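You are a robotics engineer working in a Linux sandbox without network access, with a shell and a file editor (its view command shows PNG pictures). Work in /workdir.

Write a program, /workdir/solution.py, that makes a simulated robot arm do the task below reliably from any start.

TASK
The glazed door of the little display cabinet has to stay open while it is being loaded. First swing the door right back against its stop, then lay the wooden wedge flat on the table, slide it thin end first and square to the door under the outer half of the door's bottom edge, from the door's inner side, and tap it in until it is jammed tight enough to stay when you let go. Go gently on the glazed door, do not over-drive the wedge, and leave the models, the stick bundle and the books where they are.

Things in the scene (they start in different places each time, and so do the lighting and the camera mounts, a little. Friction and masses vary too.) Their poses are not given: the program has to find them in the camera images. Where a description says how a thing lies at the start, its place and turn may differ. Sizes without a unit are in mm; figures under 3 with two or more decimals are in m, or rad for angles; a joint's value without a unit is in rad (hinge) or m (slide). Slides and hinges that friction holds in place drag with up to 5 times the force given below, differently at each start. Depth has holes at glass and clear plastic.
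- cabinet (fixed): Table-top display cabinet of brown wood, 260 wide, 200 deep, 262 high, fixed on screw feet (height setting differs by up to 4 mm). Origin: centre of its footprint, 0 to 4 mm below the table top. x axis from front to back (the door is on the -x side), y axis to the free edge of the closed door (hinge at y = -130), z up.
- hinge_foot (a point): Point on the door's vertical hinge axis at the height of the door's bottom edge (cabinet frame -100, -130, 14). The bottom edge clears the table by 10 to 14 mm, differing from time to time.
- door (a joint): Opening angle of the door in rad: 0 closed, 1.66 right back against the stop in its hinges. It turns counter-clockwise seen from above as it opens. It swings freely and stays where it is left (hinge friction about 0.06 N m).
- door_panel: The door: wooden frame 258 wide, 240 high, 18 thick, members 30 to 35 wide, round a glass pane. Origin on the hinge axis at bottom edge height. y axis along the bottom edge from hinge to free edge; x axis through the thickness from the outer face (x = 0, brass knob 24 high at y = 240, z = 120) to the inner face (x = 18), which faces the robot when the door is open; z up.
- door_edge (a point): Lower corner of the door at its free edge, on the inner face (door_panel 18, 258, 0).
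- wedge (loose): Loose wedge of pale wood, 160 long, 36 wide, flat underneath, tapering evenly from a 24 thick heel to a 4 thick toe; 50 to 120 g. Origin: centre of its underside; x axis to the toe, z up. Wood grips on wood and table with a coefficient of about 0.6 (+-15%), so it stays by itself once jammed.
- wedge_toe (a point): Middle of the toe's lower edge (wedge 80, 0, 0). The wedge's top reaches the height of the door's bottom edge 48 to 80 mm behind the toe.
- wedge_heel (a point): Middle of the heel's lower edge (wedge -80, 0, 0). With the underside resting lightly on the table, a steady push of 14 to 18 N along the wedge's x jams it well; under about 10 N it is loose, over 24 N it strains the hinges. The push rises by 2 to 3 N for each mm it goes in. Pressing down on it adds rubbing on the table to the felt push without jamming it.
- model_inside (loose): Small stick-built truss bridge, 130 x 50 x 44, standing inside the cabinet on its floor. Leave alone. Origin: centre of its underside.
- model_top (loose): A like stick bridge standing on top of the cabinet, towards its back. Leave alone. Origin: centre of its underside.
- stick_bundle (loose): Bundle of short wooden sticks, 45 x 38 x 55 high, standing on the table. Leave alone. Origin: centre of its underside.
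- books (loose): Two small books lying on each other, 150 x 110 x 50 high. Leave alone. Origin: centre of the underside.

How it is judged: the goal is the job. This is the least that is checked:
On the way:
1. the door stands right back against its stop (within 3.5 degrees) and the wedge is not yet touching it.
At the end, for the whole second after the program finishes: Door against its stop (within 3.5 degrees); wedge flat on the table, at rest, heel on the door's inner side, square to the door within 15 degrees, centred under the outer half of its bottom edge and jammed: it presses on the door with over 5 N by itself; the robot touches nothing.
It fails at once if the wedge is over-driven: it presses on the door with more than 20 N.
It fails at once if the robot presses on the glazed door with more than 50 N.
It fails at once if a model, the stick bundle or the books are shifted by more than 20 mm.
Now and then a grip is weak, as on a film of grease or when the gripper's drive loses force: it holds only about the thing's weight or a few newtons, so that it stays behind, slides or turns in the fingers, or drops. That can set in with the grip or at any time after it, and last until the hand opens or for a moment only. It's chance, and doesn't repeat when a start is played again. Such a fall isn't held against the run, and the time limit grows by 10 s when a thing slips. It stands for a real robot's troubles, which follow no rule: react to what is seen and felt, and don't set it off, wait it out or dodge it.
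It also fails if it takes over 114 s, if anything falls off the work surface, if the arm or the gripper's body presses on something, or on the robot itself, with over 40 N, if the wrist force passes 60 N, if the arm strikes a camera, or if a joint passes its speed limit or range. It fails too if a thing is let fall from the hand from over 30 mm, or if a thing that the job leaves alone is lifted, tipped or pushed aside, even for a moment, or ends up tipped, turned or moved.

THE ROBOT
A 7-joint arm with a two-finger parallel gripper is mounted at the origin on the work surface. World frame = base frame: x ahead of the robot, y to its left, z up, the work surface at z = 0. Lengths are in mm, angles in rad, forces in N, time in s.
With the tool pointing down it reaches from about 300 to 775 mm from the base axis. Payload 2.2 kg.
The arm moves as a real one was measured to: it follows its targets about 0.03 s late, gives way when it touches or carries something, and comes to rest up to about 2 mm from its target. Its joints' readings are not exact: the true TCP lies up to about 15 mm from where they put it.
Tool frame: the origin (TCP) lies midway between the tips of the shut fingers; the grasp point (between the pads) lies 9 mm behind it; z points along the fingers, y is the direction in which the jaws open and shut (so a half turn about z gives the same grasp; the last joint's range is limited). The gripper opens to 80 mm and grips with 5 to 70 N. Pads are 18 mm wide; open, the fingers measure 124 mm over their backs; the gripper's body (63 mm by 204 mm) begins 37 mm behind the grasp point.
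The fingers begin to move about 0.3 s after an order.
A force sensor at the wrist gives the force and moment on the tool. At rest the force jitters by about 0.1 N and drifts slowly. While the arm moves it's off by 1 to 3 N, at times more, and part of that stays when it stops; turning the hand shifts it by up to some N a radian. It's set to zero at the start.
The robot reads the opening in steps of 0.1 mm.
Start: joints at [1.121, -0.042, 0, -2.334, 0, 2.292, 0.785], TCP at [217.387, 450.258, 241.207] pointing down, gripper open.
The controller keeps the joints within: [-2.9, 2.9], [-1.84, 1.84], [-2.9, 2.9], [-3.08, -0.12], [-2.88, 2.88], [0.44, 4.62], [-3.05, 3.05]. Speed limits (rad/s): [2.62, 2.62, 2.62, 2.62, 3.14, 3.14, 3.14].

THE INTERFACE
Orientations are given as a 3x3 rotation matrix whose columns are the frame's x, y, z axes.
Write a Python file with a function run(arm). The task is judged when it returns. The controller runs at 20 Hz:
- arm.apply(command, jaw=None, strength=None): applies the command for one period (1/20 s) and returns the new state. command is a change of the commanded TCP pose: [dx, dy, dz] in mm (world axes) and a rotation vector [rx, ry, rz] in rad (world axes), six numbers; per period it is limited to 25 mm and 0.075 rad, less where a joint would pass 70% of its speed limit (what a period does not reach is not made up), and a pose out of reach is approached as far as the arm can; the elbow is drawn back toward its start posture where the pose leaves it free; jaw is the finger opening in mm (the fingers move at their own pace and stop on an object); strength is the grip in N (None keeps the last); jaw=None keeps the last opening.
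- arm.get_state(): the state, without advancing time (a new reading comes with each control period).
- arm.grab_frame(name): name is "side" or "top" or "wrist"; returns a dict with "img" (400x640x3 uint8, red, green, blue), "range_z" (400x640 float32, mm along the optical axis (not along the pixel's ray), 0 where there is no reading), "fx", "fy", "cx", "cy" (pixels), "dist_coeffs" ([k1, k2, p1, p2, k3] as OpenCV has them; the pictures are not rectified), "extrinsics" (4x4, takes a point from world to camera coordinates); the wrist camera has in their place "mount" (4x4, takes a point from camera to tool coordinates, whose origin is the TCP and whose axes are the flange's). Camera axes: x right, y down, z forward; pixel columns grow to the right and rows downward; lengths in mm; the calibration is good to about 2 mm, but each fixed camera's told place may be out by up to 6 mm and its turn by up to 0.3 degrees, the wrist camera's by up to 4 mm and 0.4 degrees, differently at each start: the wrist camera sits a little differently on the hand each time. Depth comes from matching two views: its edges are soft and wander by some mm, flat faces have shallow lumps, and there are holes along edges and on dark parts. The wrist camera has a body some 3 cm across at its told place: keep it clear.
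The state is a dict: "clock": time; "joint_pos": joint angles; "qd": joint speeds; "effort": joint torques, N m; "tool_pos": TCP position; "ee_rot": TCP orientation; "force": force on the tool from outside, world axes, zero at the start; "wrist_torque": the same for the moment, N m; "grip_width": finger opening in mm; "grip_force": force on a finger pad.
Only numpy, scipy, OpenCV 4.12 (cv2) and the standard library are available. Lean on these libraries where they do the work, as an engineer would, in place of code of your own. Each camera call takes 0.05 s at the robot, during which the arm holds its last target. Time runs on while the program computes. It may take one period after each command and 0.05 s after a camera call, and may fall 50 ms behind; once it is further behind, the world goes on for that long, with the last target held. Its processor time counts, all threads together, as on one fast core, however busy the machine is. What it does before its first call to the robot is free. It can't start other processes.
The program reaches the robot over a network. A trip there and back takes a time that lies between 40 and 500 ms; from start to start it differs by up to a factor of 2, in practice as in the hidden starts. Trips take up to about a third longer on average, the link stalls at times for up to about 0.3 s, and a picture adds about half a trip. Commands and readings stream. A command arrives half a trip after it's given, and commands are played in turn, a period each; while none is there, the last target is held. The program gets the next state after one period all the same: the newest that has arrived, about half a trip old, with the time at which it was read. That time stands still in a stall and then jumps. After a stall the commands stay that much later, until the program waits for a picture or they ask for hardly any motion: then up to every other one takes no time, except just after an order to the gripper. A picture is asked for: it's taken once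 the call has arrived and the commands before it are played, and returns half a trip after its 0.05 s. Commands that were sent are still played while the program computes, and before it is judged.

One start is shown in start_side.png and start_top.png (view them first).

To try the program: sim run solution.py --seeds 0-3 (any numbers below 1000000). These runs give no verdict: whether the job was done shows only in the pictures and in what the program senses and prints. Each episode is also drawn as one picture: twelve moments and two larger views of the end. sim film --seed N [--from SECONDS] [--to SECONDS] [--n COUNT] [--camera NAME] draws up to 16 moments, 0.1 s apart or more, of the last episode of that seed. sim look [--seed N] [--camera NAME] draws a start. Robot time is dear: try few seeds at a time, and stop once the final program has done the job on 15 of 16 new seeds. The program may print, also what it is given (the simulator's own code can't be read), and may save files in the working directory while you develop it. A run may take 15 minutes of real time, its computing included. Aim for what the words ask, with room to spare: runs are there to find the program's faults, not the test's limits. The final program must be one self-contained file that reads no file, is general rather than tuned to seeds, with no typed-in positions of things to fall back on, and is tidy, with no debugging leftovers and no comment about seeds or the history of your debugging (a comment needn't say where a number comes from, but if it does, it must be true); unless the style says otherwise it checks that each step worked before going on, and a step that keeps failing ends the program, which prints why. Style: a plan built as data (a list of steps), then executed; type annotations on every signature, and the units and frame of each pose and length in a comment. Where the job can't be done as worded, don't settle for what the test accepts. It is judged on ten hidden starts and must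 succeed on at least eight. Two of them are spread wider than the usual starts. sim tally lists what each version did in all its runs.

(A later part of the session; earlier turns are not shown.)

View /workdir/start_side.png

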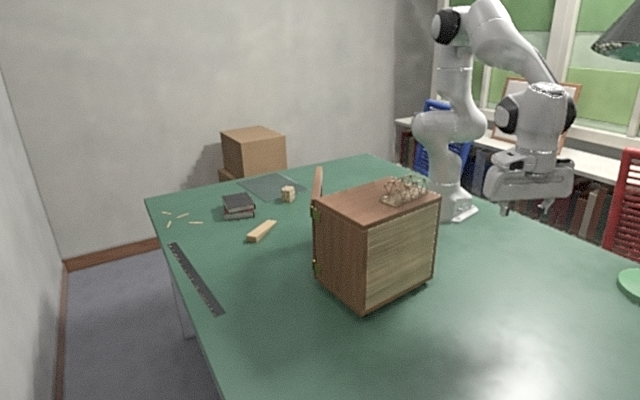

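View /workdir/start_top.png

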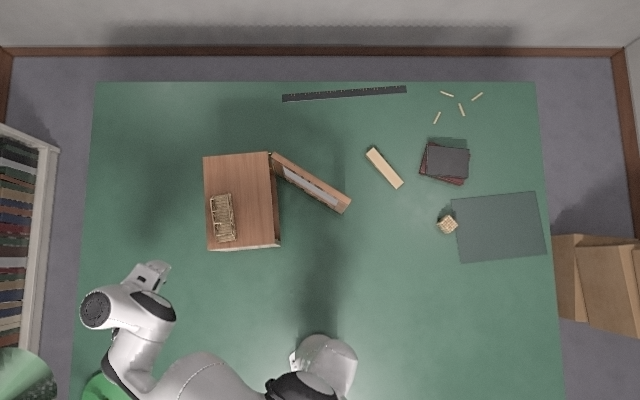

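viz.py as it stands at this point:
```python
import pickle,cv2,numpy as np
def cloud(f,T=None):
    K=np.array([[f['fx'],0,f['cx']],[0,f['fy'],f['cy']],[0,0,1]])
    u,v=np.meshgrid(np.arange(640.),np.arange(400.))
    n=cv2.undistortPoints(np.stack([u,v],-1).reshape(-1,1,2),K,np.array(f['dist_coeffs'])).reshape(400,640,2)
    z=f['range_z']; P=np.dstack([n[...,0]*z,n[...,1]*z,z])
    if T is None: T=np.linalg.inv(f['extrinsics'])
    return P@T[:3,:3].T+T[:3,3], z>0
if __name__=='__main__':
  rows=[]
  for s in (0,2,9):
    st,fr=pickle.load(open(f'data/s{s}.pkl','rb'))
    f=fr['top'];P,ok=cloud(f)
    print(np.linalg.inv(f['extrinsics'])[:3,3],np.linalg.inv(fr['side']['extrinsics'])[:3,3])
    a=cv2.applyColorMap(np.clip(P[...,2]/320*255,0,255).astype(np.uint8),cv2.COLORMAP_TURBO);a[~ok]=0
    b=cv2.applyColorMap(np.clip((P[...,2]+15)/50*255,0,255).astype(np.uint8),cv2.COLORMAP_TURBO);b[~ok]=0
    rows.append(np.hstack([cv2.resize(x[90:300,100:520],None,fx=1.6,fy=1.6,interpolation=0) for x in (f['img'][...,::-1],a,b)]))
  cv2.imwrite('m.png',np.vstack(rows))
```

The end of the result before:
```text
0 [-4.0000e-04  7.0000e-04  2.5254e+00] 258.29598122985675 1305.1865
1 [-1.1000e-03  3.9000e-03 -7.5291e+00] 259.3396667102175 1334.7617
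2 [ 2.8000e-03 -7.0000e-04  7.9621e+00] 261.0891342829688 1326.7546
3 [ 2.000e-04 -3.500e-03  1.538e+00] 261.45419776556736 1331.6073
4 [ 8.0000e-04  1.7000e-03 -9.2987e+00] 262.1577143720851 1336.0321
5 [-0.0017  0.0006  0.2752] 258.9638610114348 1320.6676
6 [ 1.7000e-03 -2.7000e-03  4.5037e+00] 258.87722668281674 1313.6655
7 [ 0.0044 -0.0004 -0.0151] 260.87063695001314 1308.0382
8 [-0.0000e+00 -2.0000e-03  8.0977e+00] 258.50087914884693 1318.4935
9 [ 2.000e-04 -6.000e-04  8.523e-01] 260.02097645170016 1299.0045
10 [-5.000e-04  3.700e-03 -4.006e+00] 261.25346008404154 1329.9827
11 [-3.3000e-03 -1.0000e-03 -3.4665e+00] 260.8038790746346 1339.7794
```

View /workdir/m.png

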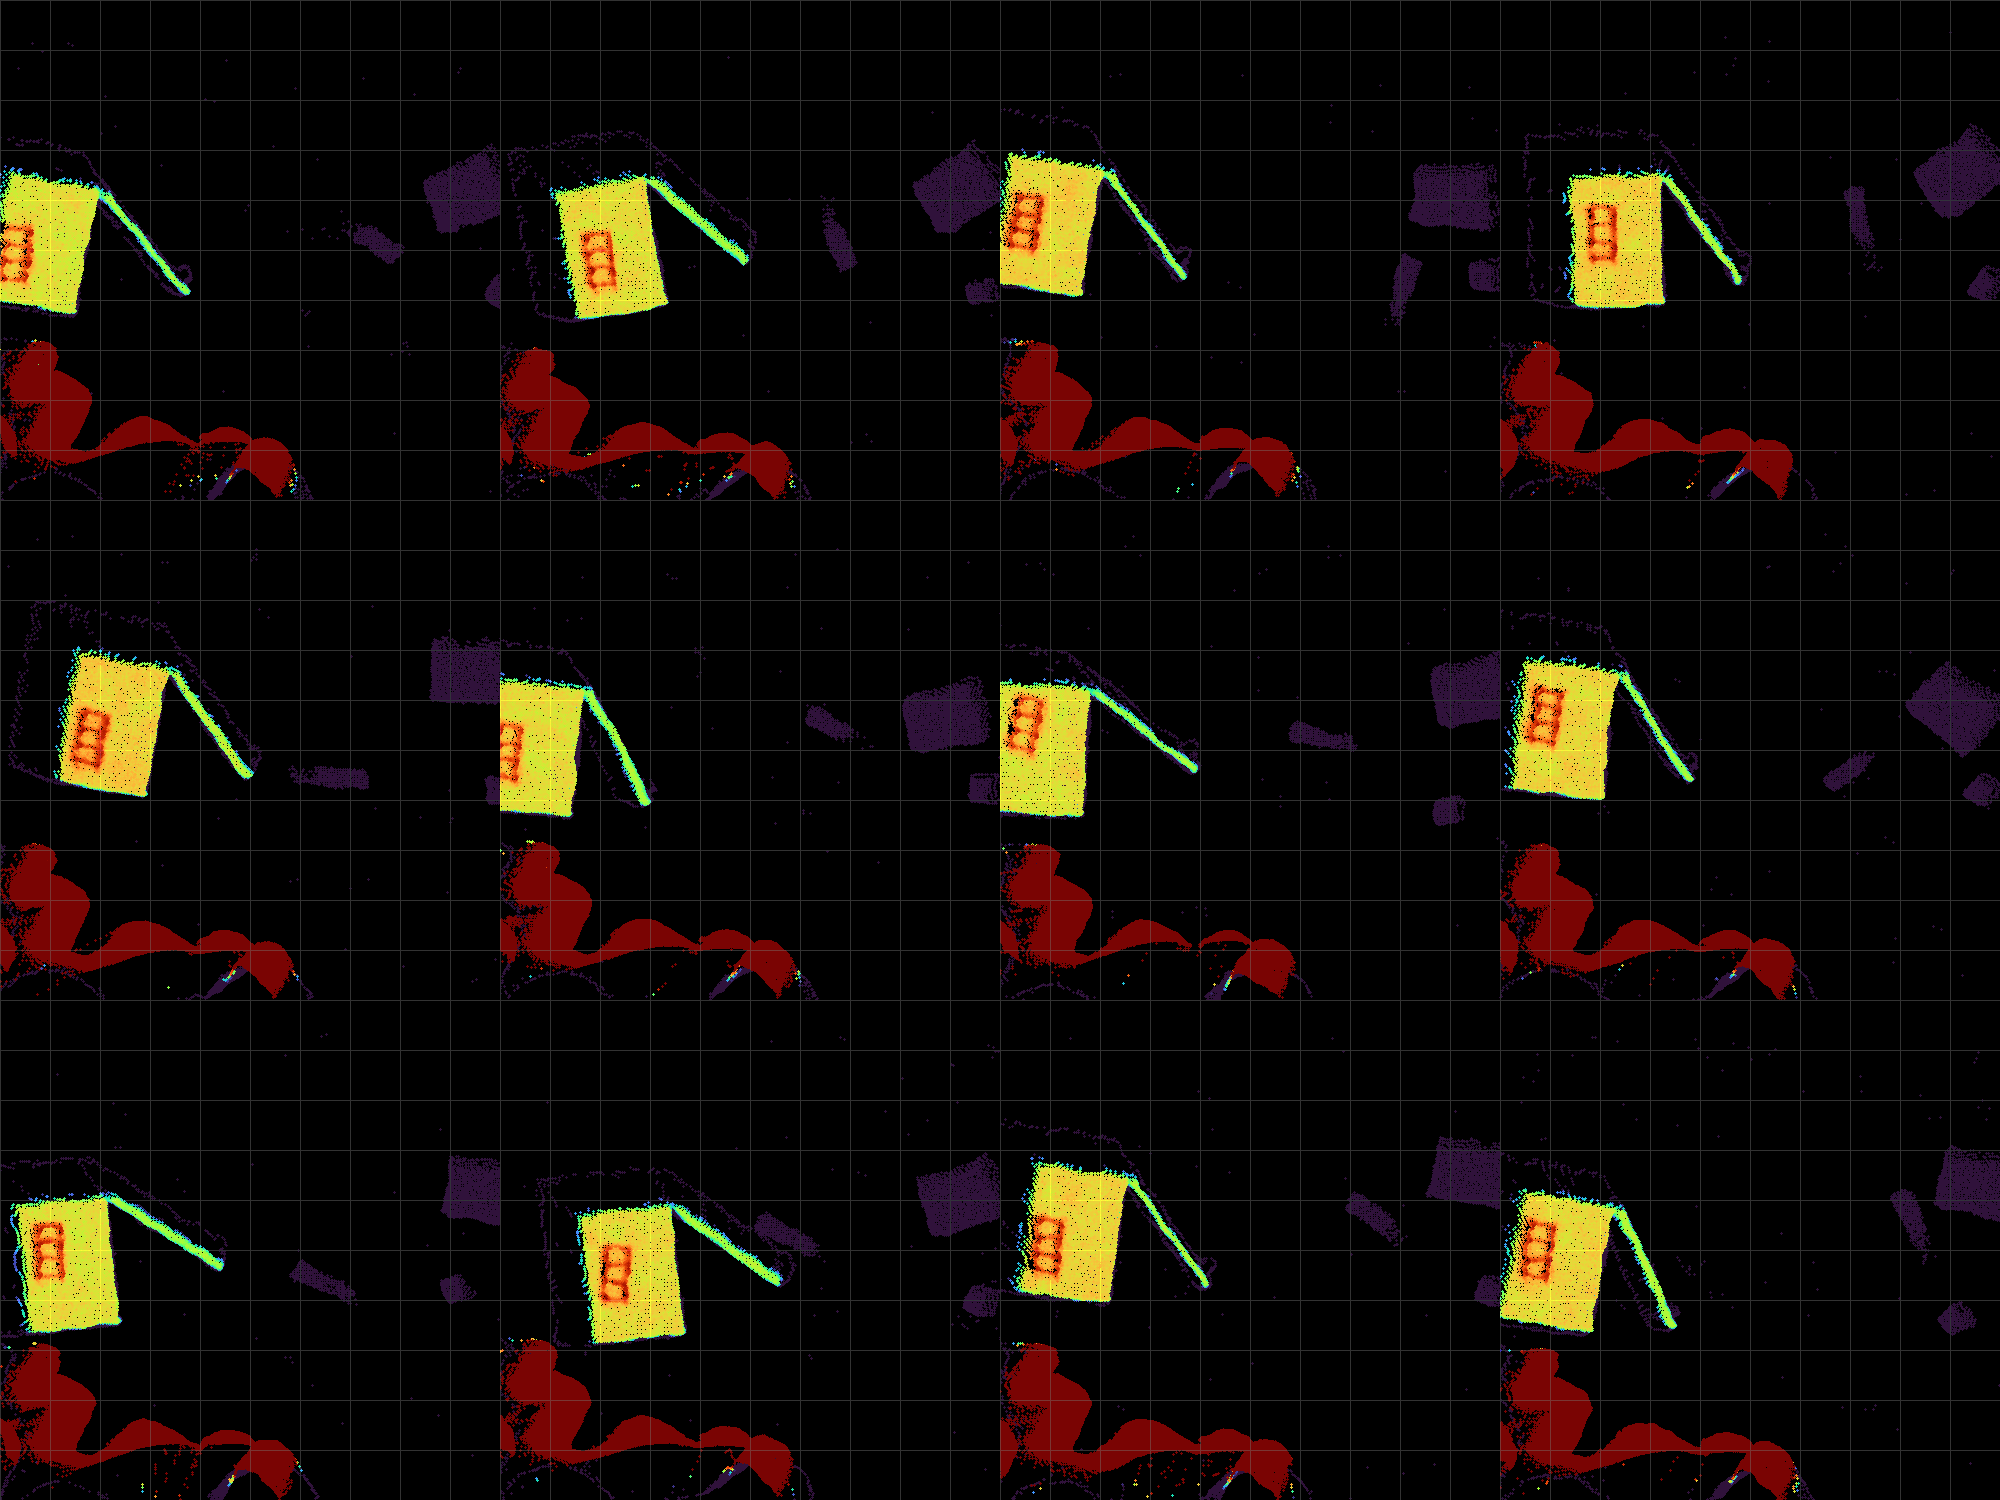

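```bash
cd /workdir; for s in $(seq 12 59); do sim look --seed $s --camera top; done > looks.txt; python3 -c "
import cv2,numpy as np
L=[l.split()[-1] for l in open('looks.txt')]
I=[cv2.imread(p)[100:290,100:500].copy() for p in L]
for k,i in enumerate(I): cv2.putText(i,str(k+12),(5,15),0,.5,(255,255,255))
I+= [I[0]*0]*2
cv2.imwrite('m.png',np.vstack([np.hstack(I[k*5:k*5+5]) for k in range(10)]))"
```

View /workdir/m.png

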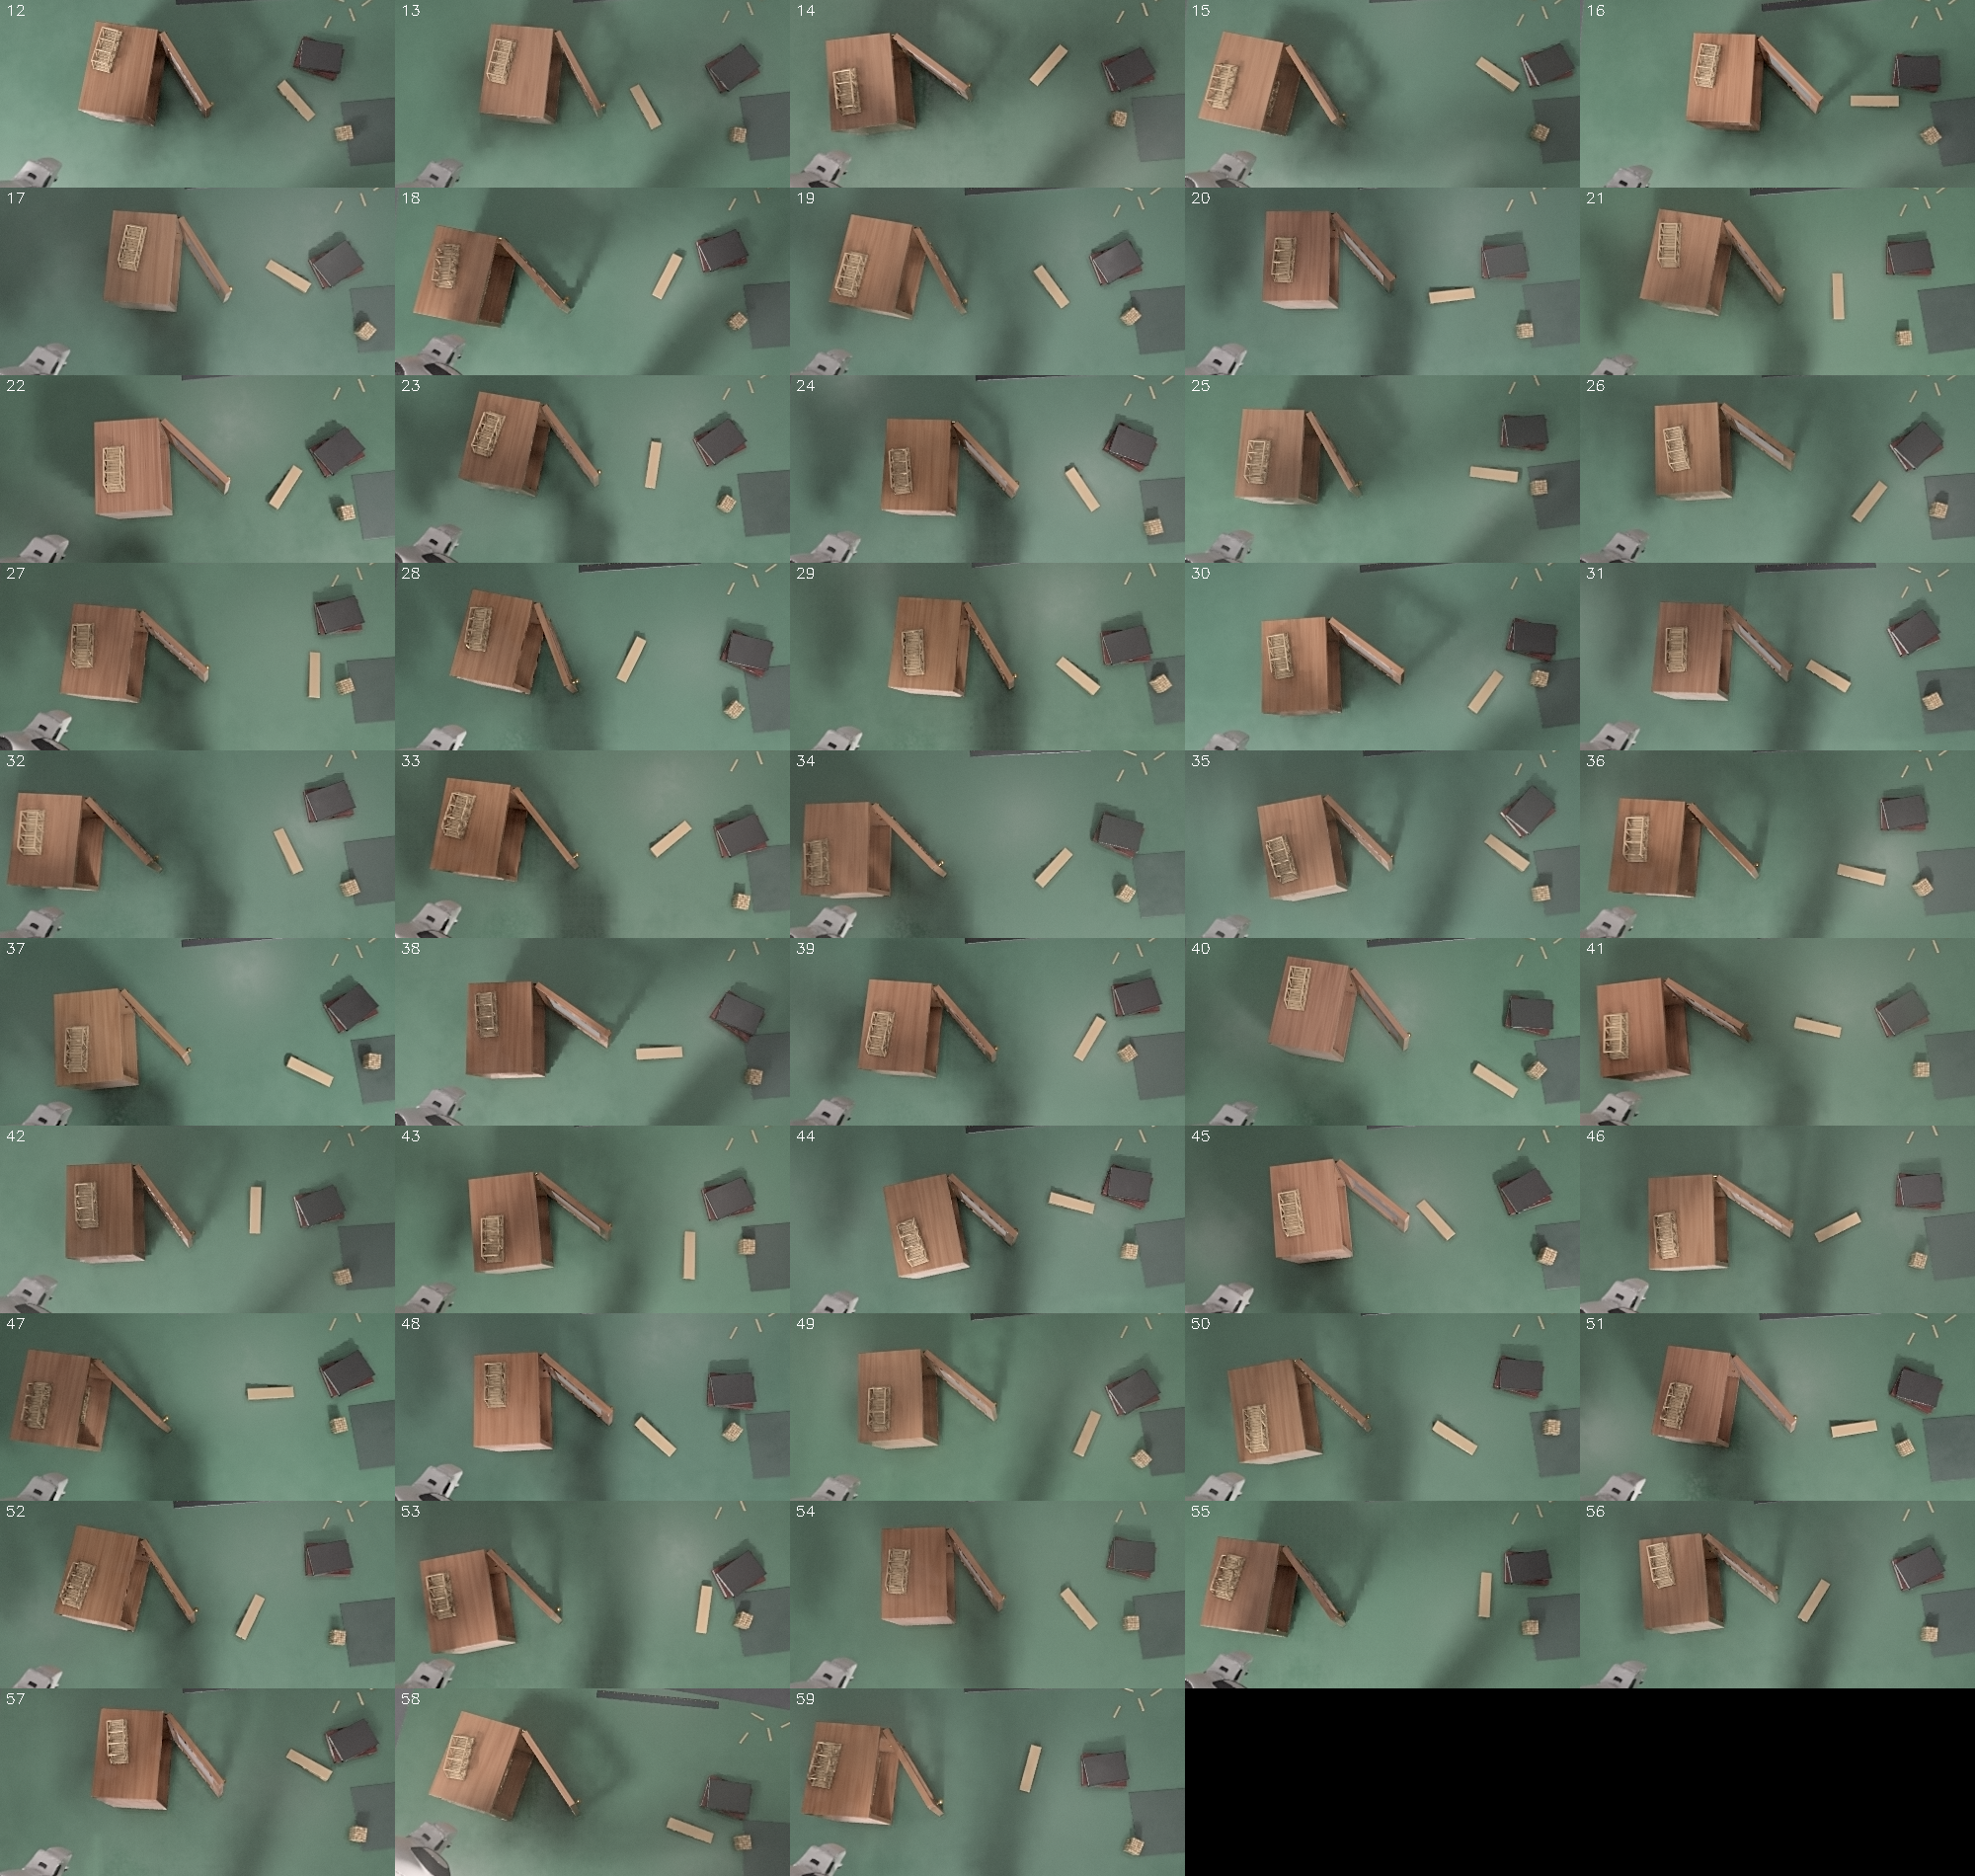

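```bash
cd /workdir; cat > probe2.py <<'E'
import pickle, numpy as np
from scipy.spatial.transform import Rotation as Rot
def down(yaw):
    c,s=np.cos(yaw),np.sin(yaw); return np.array([[c,s,0],[s,-c,0],[0,0,-1.]])
def run(arm):
    s=arm.get_state(); log=[]; fr=[]
    C={'p':np.array(s['tool_pos']),'yaw':1.121}
    def ap(d,dy=0,**k):
        s=arm.apply([*d,0,0,dy],**k); C['p']=C['p']+d; C['yaw']+=dy; log.append((C['p'].copy(),C['yaw'],s)); return s
    def go(p,yaw,v=250,w=.9):
        d=np.array(p)-C['p']; dy=yaw-C['yaw']
        n=int(max(np.linalg.norm(d)/v,abs(dy)/w,.3)*1.5*20)+1
        u=np.linspace(0,1,n+1); u=u*u*(3-2*u)
        for e in np.diff(u): ap(d*e,dy*e)
    def hold(n,**k):
        for i in range(n): s=ap(np.zeros(3),**k)
    def look(t):
        hold(4); f=arm.grab_frame('wrist'); s=arm.get_state(); hold(1); fr.append((t,f,s,log[-1][2])); print(t,s['clock'],log[-1][2]['clock'],s['tool_pos'].round(1),C['p'],s['joint_pos'].round(2),s['force'].round(1))
    go([217,450,400],1.121)
    go([450,170,420],1.57); look('door')
    go([450,170,420],3.14); look('door2')
    go([500,-200,300],2.5); look('w300')
    go([530,-200,120],2.5); look('w120')
    go([400,-50,120],3.14);hold(15,jaw=0)
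    go([400,-50,30],3.14); look('low')
    f0=log[-1][2]['force'][2]; i0=len(log)
    for i in range(200):
        s=ap(np.array([0,0,-.3]))
        if s['force'][2]-f0>8: break
    hold(25); look('touch')
    for i in range(20): ap(np.array([0,0,.5]))
    hold(15)
    for p,y,s in log[i0::3]: print(round(s['clock'],2),p[2].round(2),s['tool_pos'].round(2),s['force'].round(2))
    pickle.dump((log,fr),open('/workdir/data/p2.pkl','wb'))
E
sim run probe2.py --seeds 3-3
```

```text
seed 3: ran (24.38 s)
  peaks (forces smoothed over 0.04 s; joint_speed as a share of its limit): {'wrist_N': 12.41, 'joint_speed': 0.38}
  printed:
    door 3.5917 3.65 [449.7 170.1 419.5] [450. 170. 420.] [ 0.7  -0.27 -0.3  -2.09 -0.08  1.83 -0.35] [-0.3 -0.1 -0.2]
    door2 6.7583 6.8 [449.4 169.8 419.7] [450. 170. 420.] [ 0.57 -0.26 -0.18 -2.09 -0.05  1.83 -1.95] [-0.5 -0.  -0.1]
    w300 9.7583 9.8083 [ 499.3 -199.6  299.7] [ 500. -200.  300.] [-0.07 -0.01 -0.31 -2.13 -0.01  2.12 -2.09] [-0.5 -0.2  0.1]
    w120 11.375 11.425 [ 530.4 -199.4  119.9] [ 530. -200.  120.] [-0.2   0.36 -0.16 -2.16  0.09  2.51 -2.14] [-0.6 -0.1 -0.5]
    low 14.3833 14.4333 [400.7 -49.5  30.7] [400. -50.  30.] [-0.14  0.28  0.01 -2.68 -0.01  2.97 -2.47] [-0.6 -0.2 -0.1]
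    touch 21.1417 21.1917 [399.6 -49.4   4. ] [ 4.00000000e+02 -5.00000000e+01 -3.43058915e-14] [-0.13  0.38  0.   -2.66 -0.01  3.04 -2.47] [-5.   0.5 11.4]
    14.48 29.7 [400.39 -49.45  30.61] [-0.39 -0.42 -0.33]
    14.63 28.8 [400.39 -49.45  30.61] [-0.7  -0.4  -0.34]
    14.78 27.9 [399.99 -49.4   30.07] [-0.69 -0.49 -0.42]
    14.93 27.0 [399.68 -49.37  29.06] [-0.83 -0.44 -0.14]
    15.08 26.1 [399.45 -49.34  28.16] [-0.91 -0.61 -0.2 ]
    15.23 25.2 [399.46 -49.34  27.3 ] [-0.92 -0.54 -0.2 ]
    15.38 24.3 [399.48 -49.36  26.37] [-0.27 -0.11 -0.09]
    15.53 23.4 [399.48 -49.35  25.48] [-0.28 -0.51 -0.21]
    15.68 22.5 [399.48 -49.36  24.63] [-0.09 -0.07 -0.09]
    15.82 21.6 [399.48 -49.36  23.73] [-0.33 -0.43 -0.22]
    15.98 20.7 [399.48 -49.36  22.79] [-0.19 -0.8  -0.06]
    16.13 19.8 [399.49 -49.36  21.89] [-0.62 -0.42 -0.3 ]
    16.28 18.9 [399.49 -49.37  20.99] [-0.45 -0.4   0.16]
    16.43 18.0 [399.49 -49.37  20.09] [-0.94 -0.26  0.11]
    16.58 17.1 [399.5  -49.37  19.19] [-0.77 -0.13 -0.15]
    16.73 16.2 [399.5  -49.37  18.29] [-0.58 -0.42 -0.29]
    16.88 15.3 [399.5  -49.37  17.39] [-0.78 -0.05 -0.49]
    17.02 14.4 [399.5  -49.37  16.54] [-0.52 -0.21 -0.03]
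    17.18 13.5 [399.51 -49.37  15.6 ] [-0.26  0.17 -0.28]
    17.33 12.6 [399.51 -49.37  14.7 ] [-0.47 -0.31 -0.19]
    17.48 11.7 [399.51 -49.37  13.8 ] [-0.44 -0.16 -0.35]
    17.62 10.8 [399.52 -49.37  12.95] [-0.7  -0.27 -0.2 ]
    17.78 9.9 [399.52 -49.37  12.  ] [-0.37  0.07 -0.17]
    17.93 9.0 [399.52 -49.37  11.11] [-0.39 -0.04 -0.17]
    18.07 8.1 [399.53 -49.37  10.26] [-0.67 -0.16 -0.14]
    18.23 7.2 [399.52 -49.37   9.35] [-0.14 -0.43  0.1 ]
    18.38 6.3 [399.53 -49.36   8.41] [-0.35 -0.44  0.17]
    18.53 5.4 [399.53 -49.37   7.51] [-0.07 -0.35 -0.15]
    18.68 4.5 [399.54 -49.36   6.61] [-0.56 -0.03 -0.4 ]
    18.82 3.6 [399.54 -49.36   5.76] [-0.49 -0.22 -0.18]
    18.98 2.7 [399.54 -49.36   4.81] [-0.64 -0.08  0.05]
    19.13 1.8 [399.59 -49.36   4.12] [-2.81  0.21  3.78]
    19.28 0.9 [399.57 -49.36   4.1 ] [-2.9   0.09  5.13]
    19.43 -0.0 [399.56 -49.36   4.05] [-3.93  0.19  8.3 ]
    19.58 -0.0 [399.55 -49.36   4.01] [-5.12  0.46 11.48]
    19.73 -0.0 [399.55 -49.36   4.01] [-5.06  0.42 11.4 ]
    19.88 -0.0 [399.55 -49.36   4.01] [-5.04  0.42 11.35]
    20.03 -0.0 [399.55 -49.35   4.01] [-5.05  0.43 11.39]
    20.18 -0.0 [399.55 -49.36   4.01] [-5.09  0.36 11.41]
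    20.33 -0.0 [399.55 -49.35   4.01] [-5.13  0.48 11.47]
    20.48 -0.0 [399.55 -49.36   4.01] [-5.14  0.42 11.38]
    20.63 -0.0 [399.55 -49.36   4.01] [-5.08  0.46 11.33]
    20.78 -0.0 [399.55 -49.36   4.01] [-5.08  0.34 11.4 ]
    21.19 -0.0 [399.55 -49.35   4.01] [-5.    0.6  11.31]
    21.34 1.5 [399.55 -49.36   4.01] [-5.03  0.43 11.3 ]
    21.49 3.0 [399.56 -49.36   4.03] [-4.79  0.49 10.44]
    21.64 4.5 [399.62 -49.37   4.1 ] [-4.1   0.29  6.05]
    21.79 6.0 [399.72 -49.38   4.23] [-0.64 -0.17  0.02]
    21.94 7.5 [400.65 -49.51   5.34] [-0.8  -0.03  0.01]
    22.09 9.0 [401.13 -49.59   6.91] [-0.42 -0.34 -0.61]
    22.24 10.0 [401.15 -49.6    8.41] [-0.74 -0.19 -0.2 ]
    22.38 10.0 [401.09 -49.59   9.75] [-0.86  0.07 -0.1 ]
    22.54 10.0 [400.96 -49.57   9.94] [-0.58 -0.14  0.05]
    22.69 10.0 [400.92 -49.56   9.93] [-0.6 -0.2 -0.1]
    22.83 10.0 [400.91 -49.56   9.93] [-0.57 -0.17 -0.23]
seed 3 drawn, picture: /workdir/pics/film_13_3.png
1 run
```

```bash
cd /workdir; cat > v3.py <<'E'
from viz import *
log,fr=pickle.load(open('data/p2.pkl','rb'))
ims=[]
for t,f,s,s2 in fr:
    T=np.eye(4);T[:3,:3]=s2['ee_rot'];T[:3,3]=s2['tool_pos']
    P,ok=cloud(f,T@f['mount'])
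    hi=300 if 'door' in t else 70
    a=cv2.applyColorMap(np.clip((P[...,2]+10)/hi*255,0,255).astype(np.uint8),cv2.COLORMAP_TURBO);a[~ok]=0
    ims.append(np.vstack([f['img'][...,::-1],a]))
    g=ok&(f['img'][...,1].astype(int)>f['img'][...,0]+15)&(abs(P[...,2])<25)
    Q=P[g];A=np.c_[Q[:,:2]-T[:2,3],np.ones(len(Q))];c=np.linalg.lstsq(A,Q[:,2],rcond=None)[0];print(t,c.round(4),np.std(A@c-Q[:,2]),f['range_z'][ok].min())
cv2.imwrite('m.png',np.vstack([np.hstack(ims[:3]),np.hstack(ims[3:])]))
for k in (2,4):
  t,f,s,s2=fr[k];P,ok=cloud(f,f['mount']);print(s2['grip_width'])
  for z in range(-50,4,4):
    m=ok&(P[...,2]>z)&(P[...,2]<z+4)&(abs(P[...,0])<25)&(abs(P[...,1])<80)
    Q=P[m]
    if len(Q)>10: print(z,len(Q),'x',np.percentile(Q[:,0],[2,50,98]).round(1),'y',[np.percentile(q,[2,98]).round(1) for q in (Q[Q[:,1]<0,1],Q[Q[:,1]>0,1]) if len(q)])
E
python3 v3.py
```

View /workdir/m.png

View /workdir/pics/film_13_3.png

```text
door [ 9.3000e-03 -1.8000e-03  8.5956e+00] 1.6672829741682975 67.59477
door2 [ 1.6700e-02 -5.6000e-03  8.8622e+00] 1.3046769704265757 67.46964
w300 [ 0.0096 -0.0157  9.3639] 1.4268918791746823 67.672844
w120 [ 0.01   -0.0128  9.176 ] 0.7624138313735177 67.926476
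low [ 0.0125 -0.0075  7.0174] 0.7702836637899538 67.565056
touch [ 0.0156 -0.0073  7.004 ] 0.7475199494646886 67.1372
80.52000000000001
-50 92 x [10.3 10.9 11.8] y [array([-61.2, -50.9]), array([51.4, 63.9])]
-46 2085 x [ 6.5 10.3 11.6] y [array([-64.3, -50.7]), array([51.2, 64.9])]
-42 1926 x [ 2.4 10.1 11.4] y [array([-65. , -50.9]), array([51.4, 65.5])]
-38 1381 x [-5.4  9.4 11.1] y [array([-66.4, -53.7]), array([52.9, 65.5])]
-34 2365 x [-8.4  4.  10.7] y [array([-61.9, -52.3]), array([52.7, 63.6])]
-30 2147 x [-9.2  3.8 10.2] y [array([-60.4, -50.1]), array([50.5, 61.2])]
-26 1804 x [-9.1  3.2  9.8] y [array([-60.4, -47.6]), array([48.1, 58.1])]
-22 3188 x [-9.3  2.7  9.4] y [array([-54.7, -39.8]), array([39.9, 54.3])]
-18 1136 x [-13.7   8.3   9.5] y [array([-56.3, -39.6]), array([39.8, 59.6])]
-14 968 x [-11.4   8.2   9.5] y [array([-56.5, -39.9]), array([40.2, 57.2])]
-10 857 x [-11.7   7.8   9.3] y [array([-57.7, -39.2]), array([40.2, 57.7])]
-6 199 x [-14.9   2.7   7.8] y [array([-60.8, -39.3]), array([40.5, 67.6])]
-2 53 x [-17.8  -4.3   4. ] y [array([-72.5, -41.3]), array([41.4, 70.3])]
2 30 x [-23.   -5.5   1.4] y [array([-66.9, -43.8]), array([42.3, 62.8])]
0.396
-50 272 x [ 9.7 10.6 11.8] y [array([-24.1, -11.9]), array([12.2, 24.7])]
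-46 1858 x [ 7.7 10.3 11.6] y [array([-24.6, -11.2]), array([11.9, 25. ])]
-42 1551 x [ 2.9 10.2 11.5] y [array([-25.3, -11.5]), array([12.1, 25.2])]
-38 1007 x [-1.7  9.9 11.3] y [array([-26.9, -12.5]), array([11.4, 25.6])]
-34 1223 x [-7.3  8.5 10.7] y [array([-26.6, -12.5]), array([11.9, 24.8])]
-30 1196 x [-8.4  6.7 10.1] y [array([-20.9, -10.6]), array([10.6, 20.6])]
-26 1194 x [-9.5  5.5  9.7] y [array([-22.1,  -8.2]), array([ 8.2, 21.2])]
-22 2728 x [-9.   3.2  9.5] y [array([-15. ,  -0.2]), array([ 0.2, 13.7])]
-18 790 x [-15.4   8.8   9.7] y [array([-20.7,  -0.3]), array([ 0.3, 13.7])]
-14 700 x [-17.6   8.8   9.7] y [array([-21.3,  -0.4]), array([ 0.3, 16.7])]
-10 466 x [-7.5  8.7  9.6] y [array([-25.8,  -0.3]), array([ 0.4, 16.6])]
-6 100 x [-18.4   6.1   8.2] y [array([-33.7,  -0.4]), array([ 0.6, 20.5])]
-2 45 x [-20.7   2.6   5.5] y [array([-36. ,  -0.9]), array([ 9.9, 18.7])]
2 59 x [-20.4   0.    2. ] y [array([-31.4,  -0.2]), array([ 0.7, 19.7])]
```

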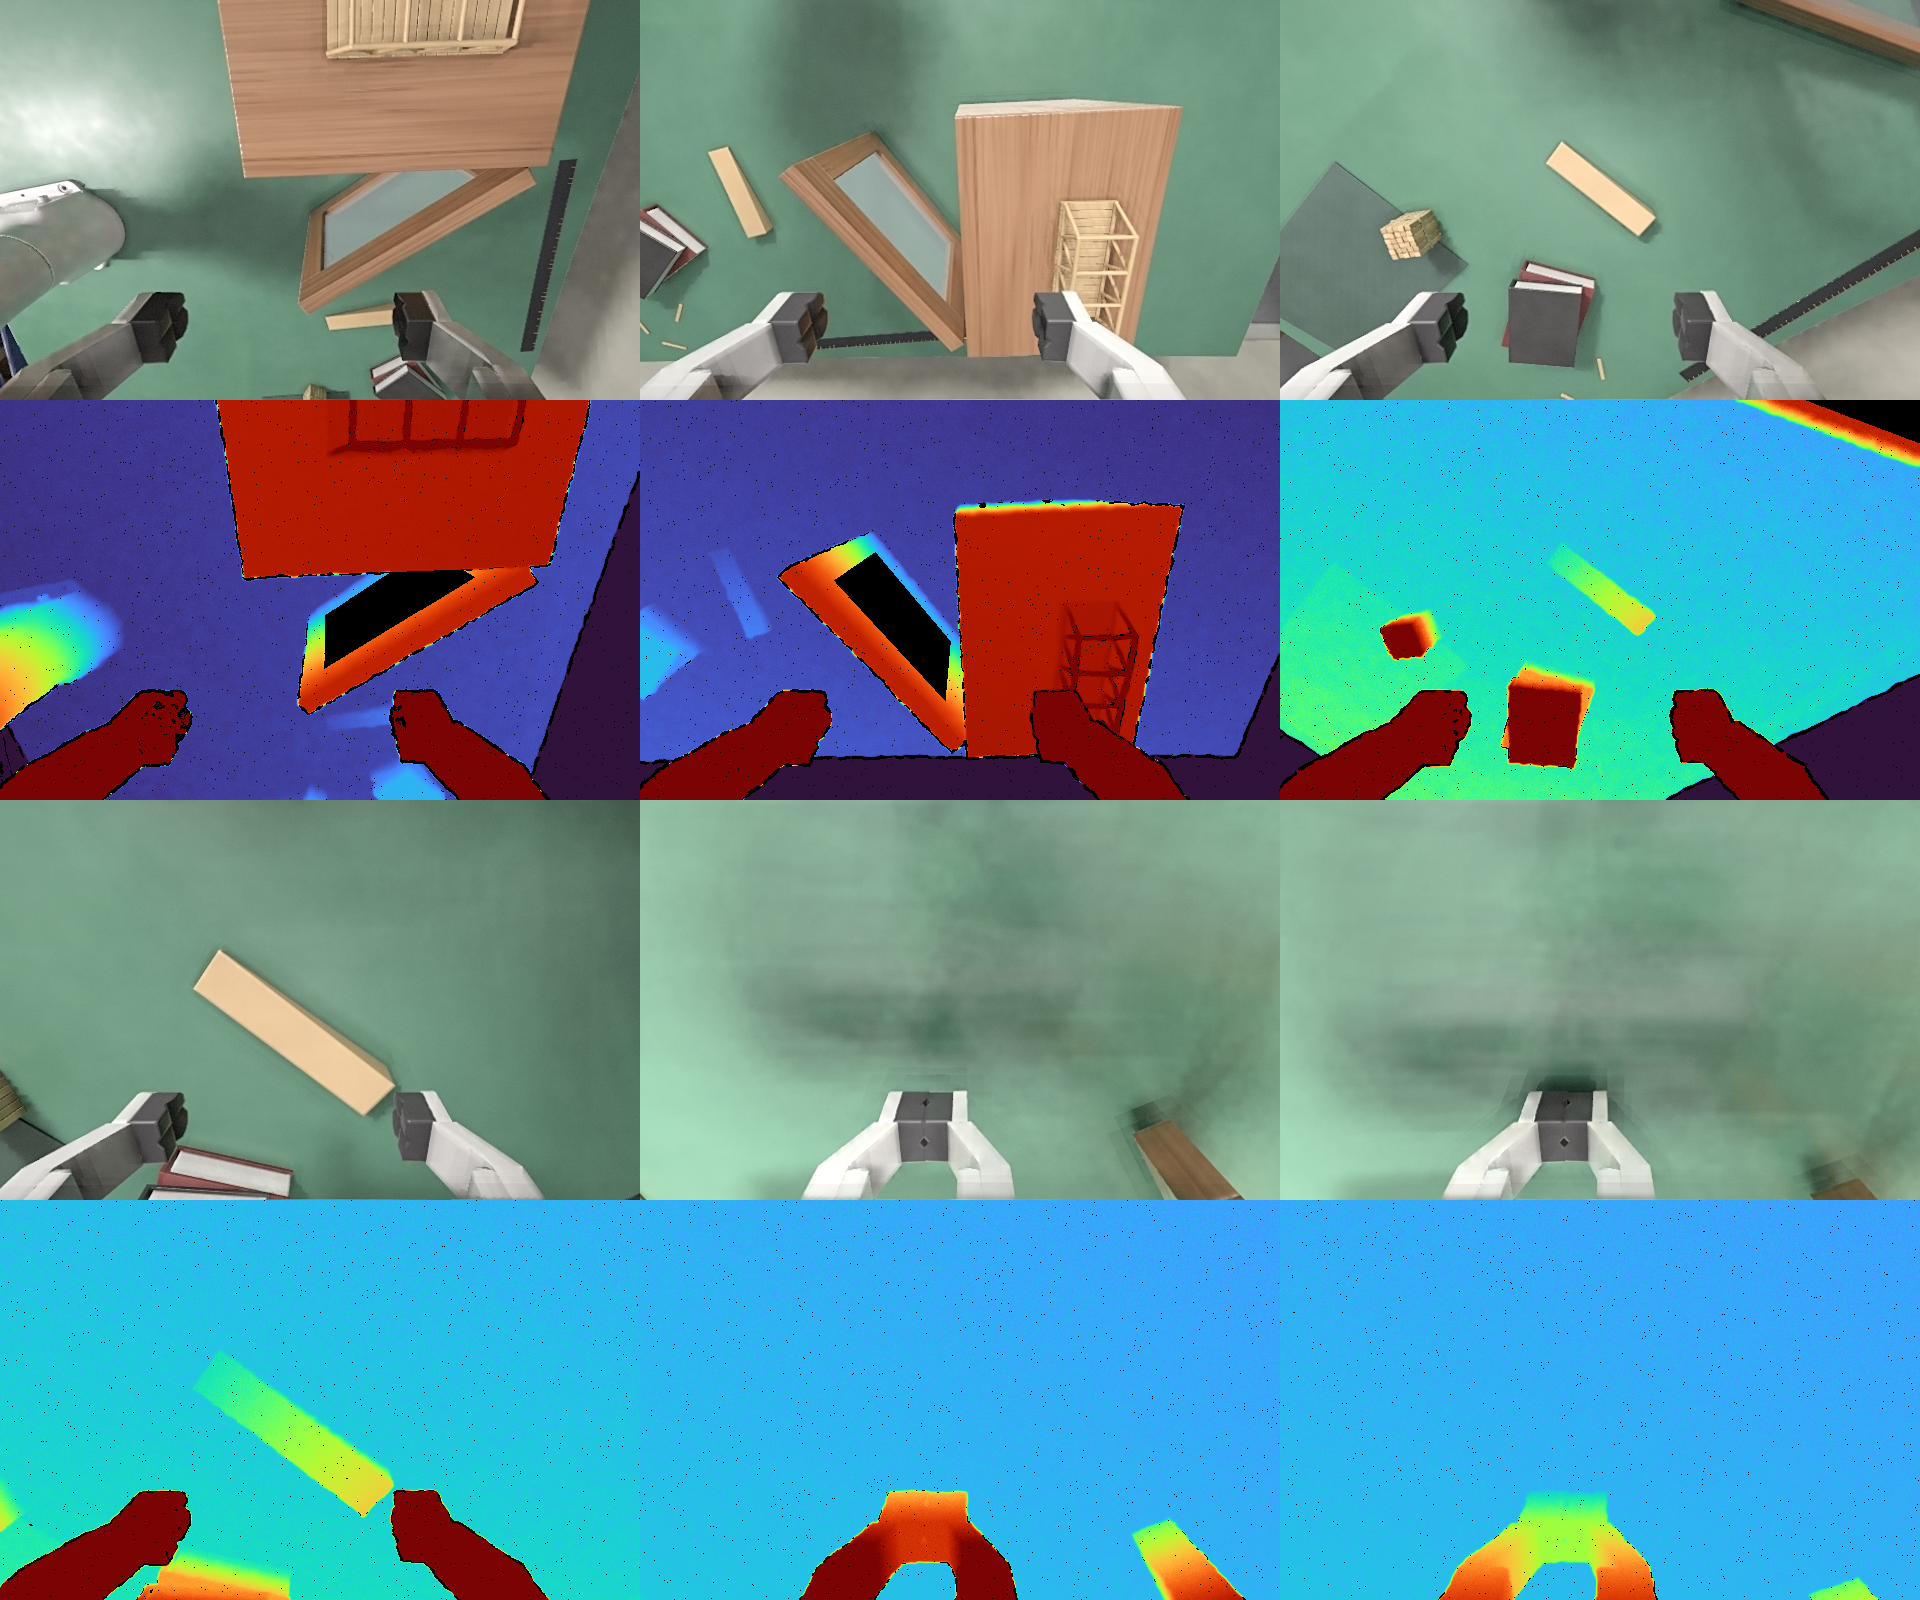

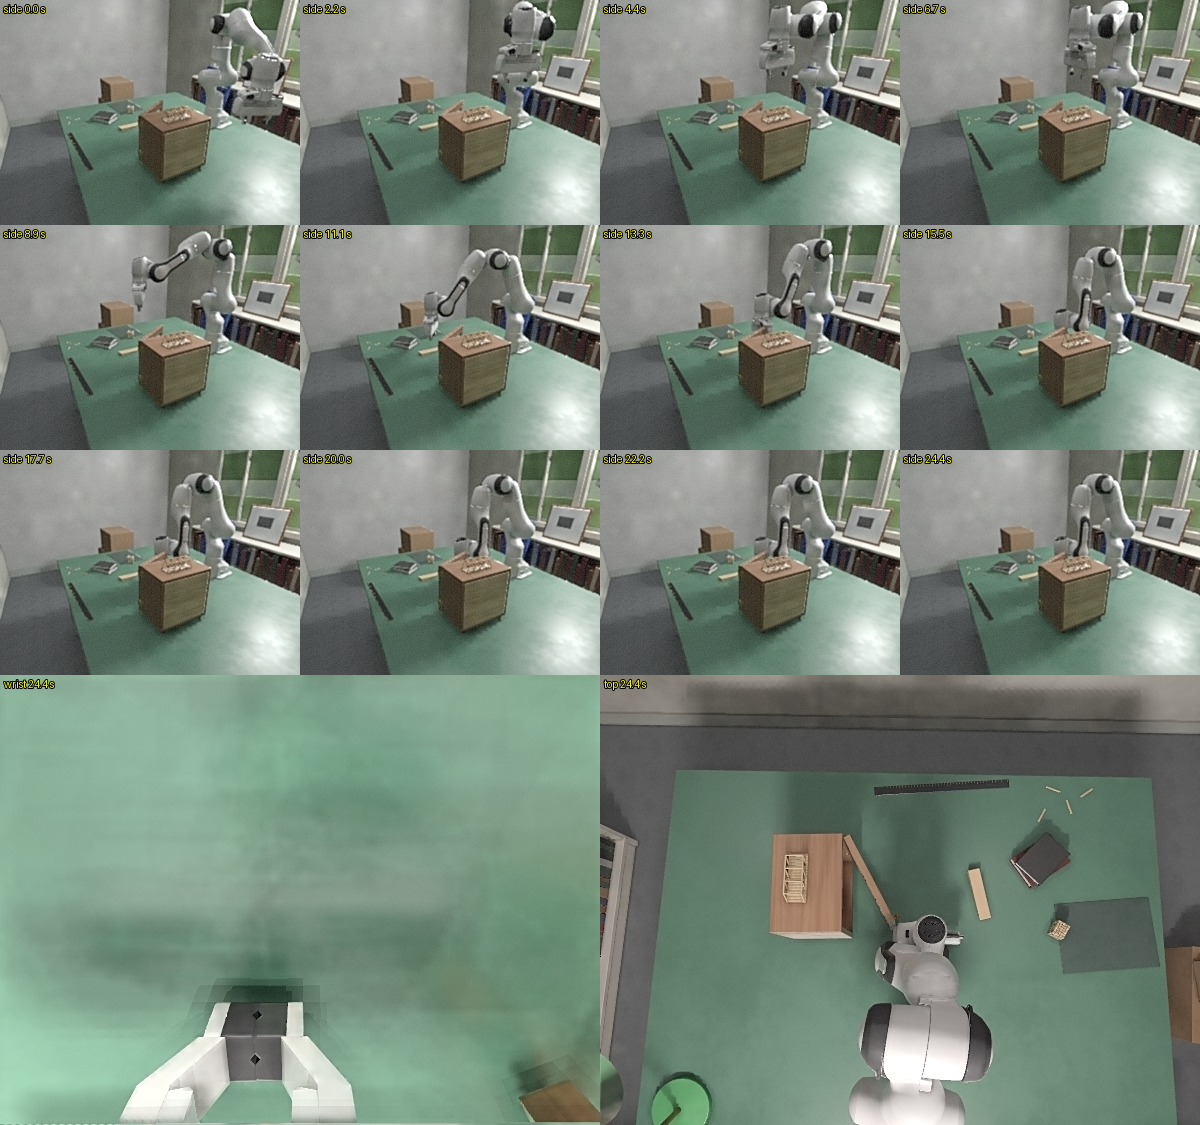

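```bash
cd /workdir; cat > v4.py <<'E'
from viz import *
for s in range(12):
    st,fr=pickle.load(open(f'data/s{s}.pkl','rb'))
    f=fr['wrist'];P,ok=cloud(f,f['mount']);Q=P[ok];w=st['grip_width']/2
    Q=Q[(abs(Q[:,0])<20)&(Q[:,2]>-30)&(Q[:,2]<5)&(abs(Q[:,1])<70)]
    o=np.zeros(3)
    for k in range(3):
        q=Q-o; ay=abs(q[:,1])-w
        fx=np.median(q[(q[:,2]>-16)&(q[:,2]<-7)&(ay>3)&(ay<11)&(q[:,0]>3),0])
        z=np.median(q[(abs(q[:,0])<5)&(ay>1.5)&(ay<5.5)&(q[:,2]<-12),2])
        m=(q[:,2]>-42)&(q[:,2]<-10)&(q[:,0]>5)
        y=(np.percentile(q[m&(q[:,1]>0),1],3)+np.percentile(q[m&(q[:,1]<0),1],97))/2
        o+=[fx-9,y,z+18]
    f=fr['top'];P,ok=cloud(f);hsv=cv2.cvtColor(f['img'],cv2.COLOR_RGB2HSV);I=f['img'].astype(int)
    wood=(I[...,0]>I[...,1]+10)&ok&(P[...,0]>330)&(P[...,0]<700)
    wd=wood&(P[...,2]<30)&(P[...,1]<-80)&(P[...,1]>-340); cb=wood&(P[...,2]>230)&(P[...,2]<272)
    print(s,o.round(2),fr['wrist']['mount'][:3,3].round(1),np.percentile(hsv[wd],[10,50,90],axis=0).T.astype(int).tolist(),np.percentile(hsv[cb],[5,50,90],axis=0).T.astype(int).tolist())
E
python3 v4.py
```

```text
0 [-2.78  1.39 -2.52] [ 79.1  13.3 -93.5] [[15, 16, 19], [51, 67, 73], [205, 214, 217]] [[11, 11, 13], [87, 110, 117], [109, 137, 165]]
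1 [-2.13 -2.7  -1.89] [ 79.1  13.4 -93.5] [[15, 16, 19], [54, 72, 79], [161, 170, 187]] [[10, 10, 14], [77, 99, 107], [129, 177, 192]]
2 [-3.66  0.25 -0.66] [ 79.1  13.4 -93.5] [[15, 15, 19], [51, 67, 75], [186, 225, 227]] [[11, 12, 12], [88, 110, 118], [111, 142, 162]]
3 [-0.25  0.15 -2.69] [ 79.1  13.4 -93.5] [[16, 16, 19], [52, 68, 73], [199, 206, 210]] [[11, 12, 14], [75, 95, 100], [115, 139, 168]]
4 [-0.81 -0.17  2.67] [ 79.1  13.4 -93.5] [[15, 16, 19], [53, 71, 77], [170, 192, 208]] [[11, 11, 14], [79, 98, 104], [125, 144, 181]]
5 [2.04 1.02 0.74] [ 79.1  13.4 -93.5] [[5, 15, 18], [50, 66, 72], [88, 178, 188]] [[10, 11, 14], [75, 98, 104], [108, 150, 172]]
6 [-0.43  0.95 -3.89] [ 79.1  13.4 -93.5] [[16, 16, 19], [50, 67, 72], [199, 202, 204]] [[12, 12, 14], [82, 106, 112], [122, 145, 160]]
7 [-0.63 -1.33 -1.99] [ 79.1  13.4 -93.5] [[16, 16, 19], [50, 66, 72], [204, 214, 217]] [[10, 11, 14], [76, 94, 102], [102, 125, 149]]
8 [-1.83 -1.52 -1.69] [ 79.1  13.4 -93.5] [[15, 16, 19], [51, 69, 75], [211, 216, 218]] [[10, 11, 12], [77, 99, 104], [115, 145, 168]]
9 [-0.76  1.34 -2.1 ] [ 79.2  13.4 -93.5] [[15, 16, 19], [53, 71, 79], [163, 207, 211]] [[11, 11, 13], [79, 102, 108], [106, 147, 169]]
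10 [-3.1  -2.4   0.46] [ 79.1  13.4 -93.5] [[16, 16, 19], [51, 68, 73], [199, 205, 208]] [[10, 11, 14], [80, 101, 106], [114, 134, 157]]
11 [-3.61  0.82 -0.14] [ 79.1  13.4 -93.5] [[16, 16, 19], [55, 72, 78], [178, 196, 206]] [[12, 12, 14], [85, 111, 120], [103, 129, 162]]
```

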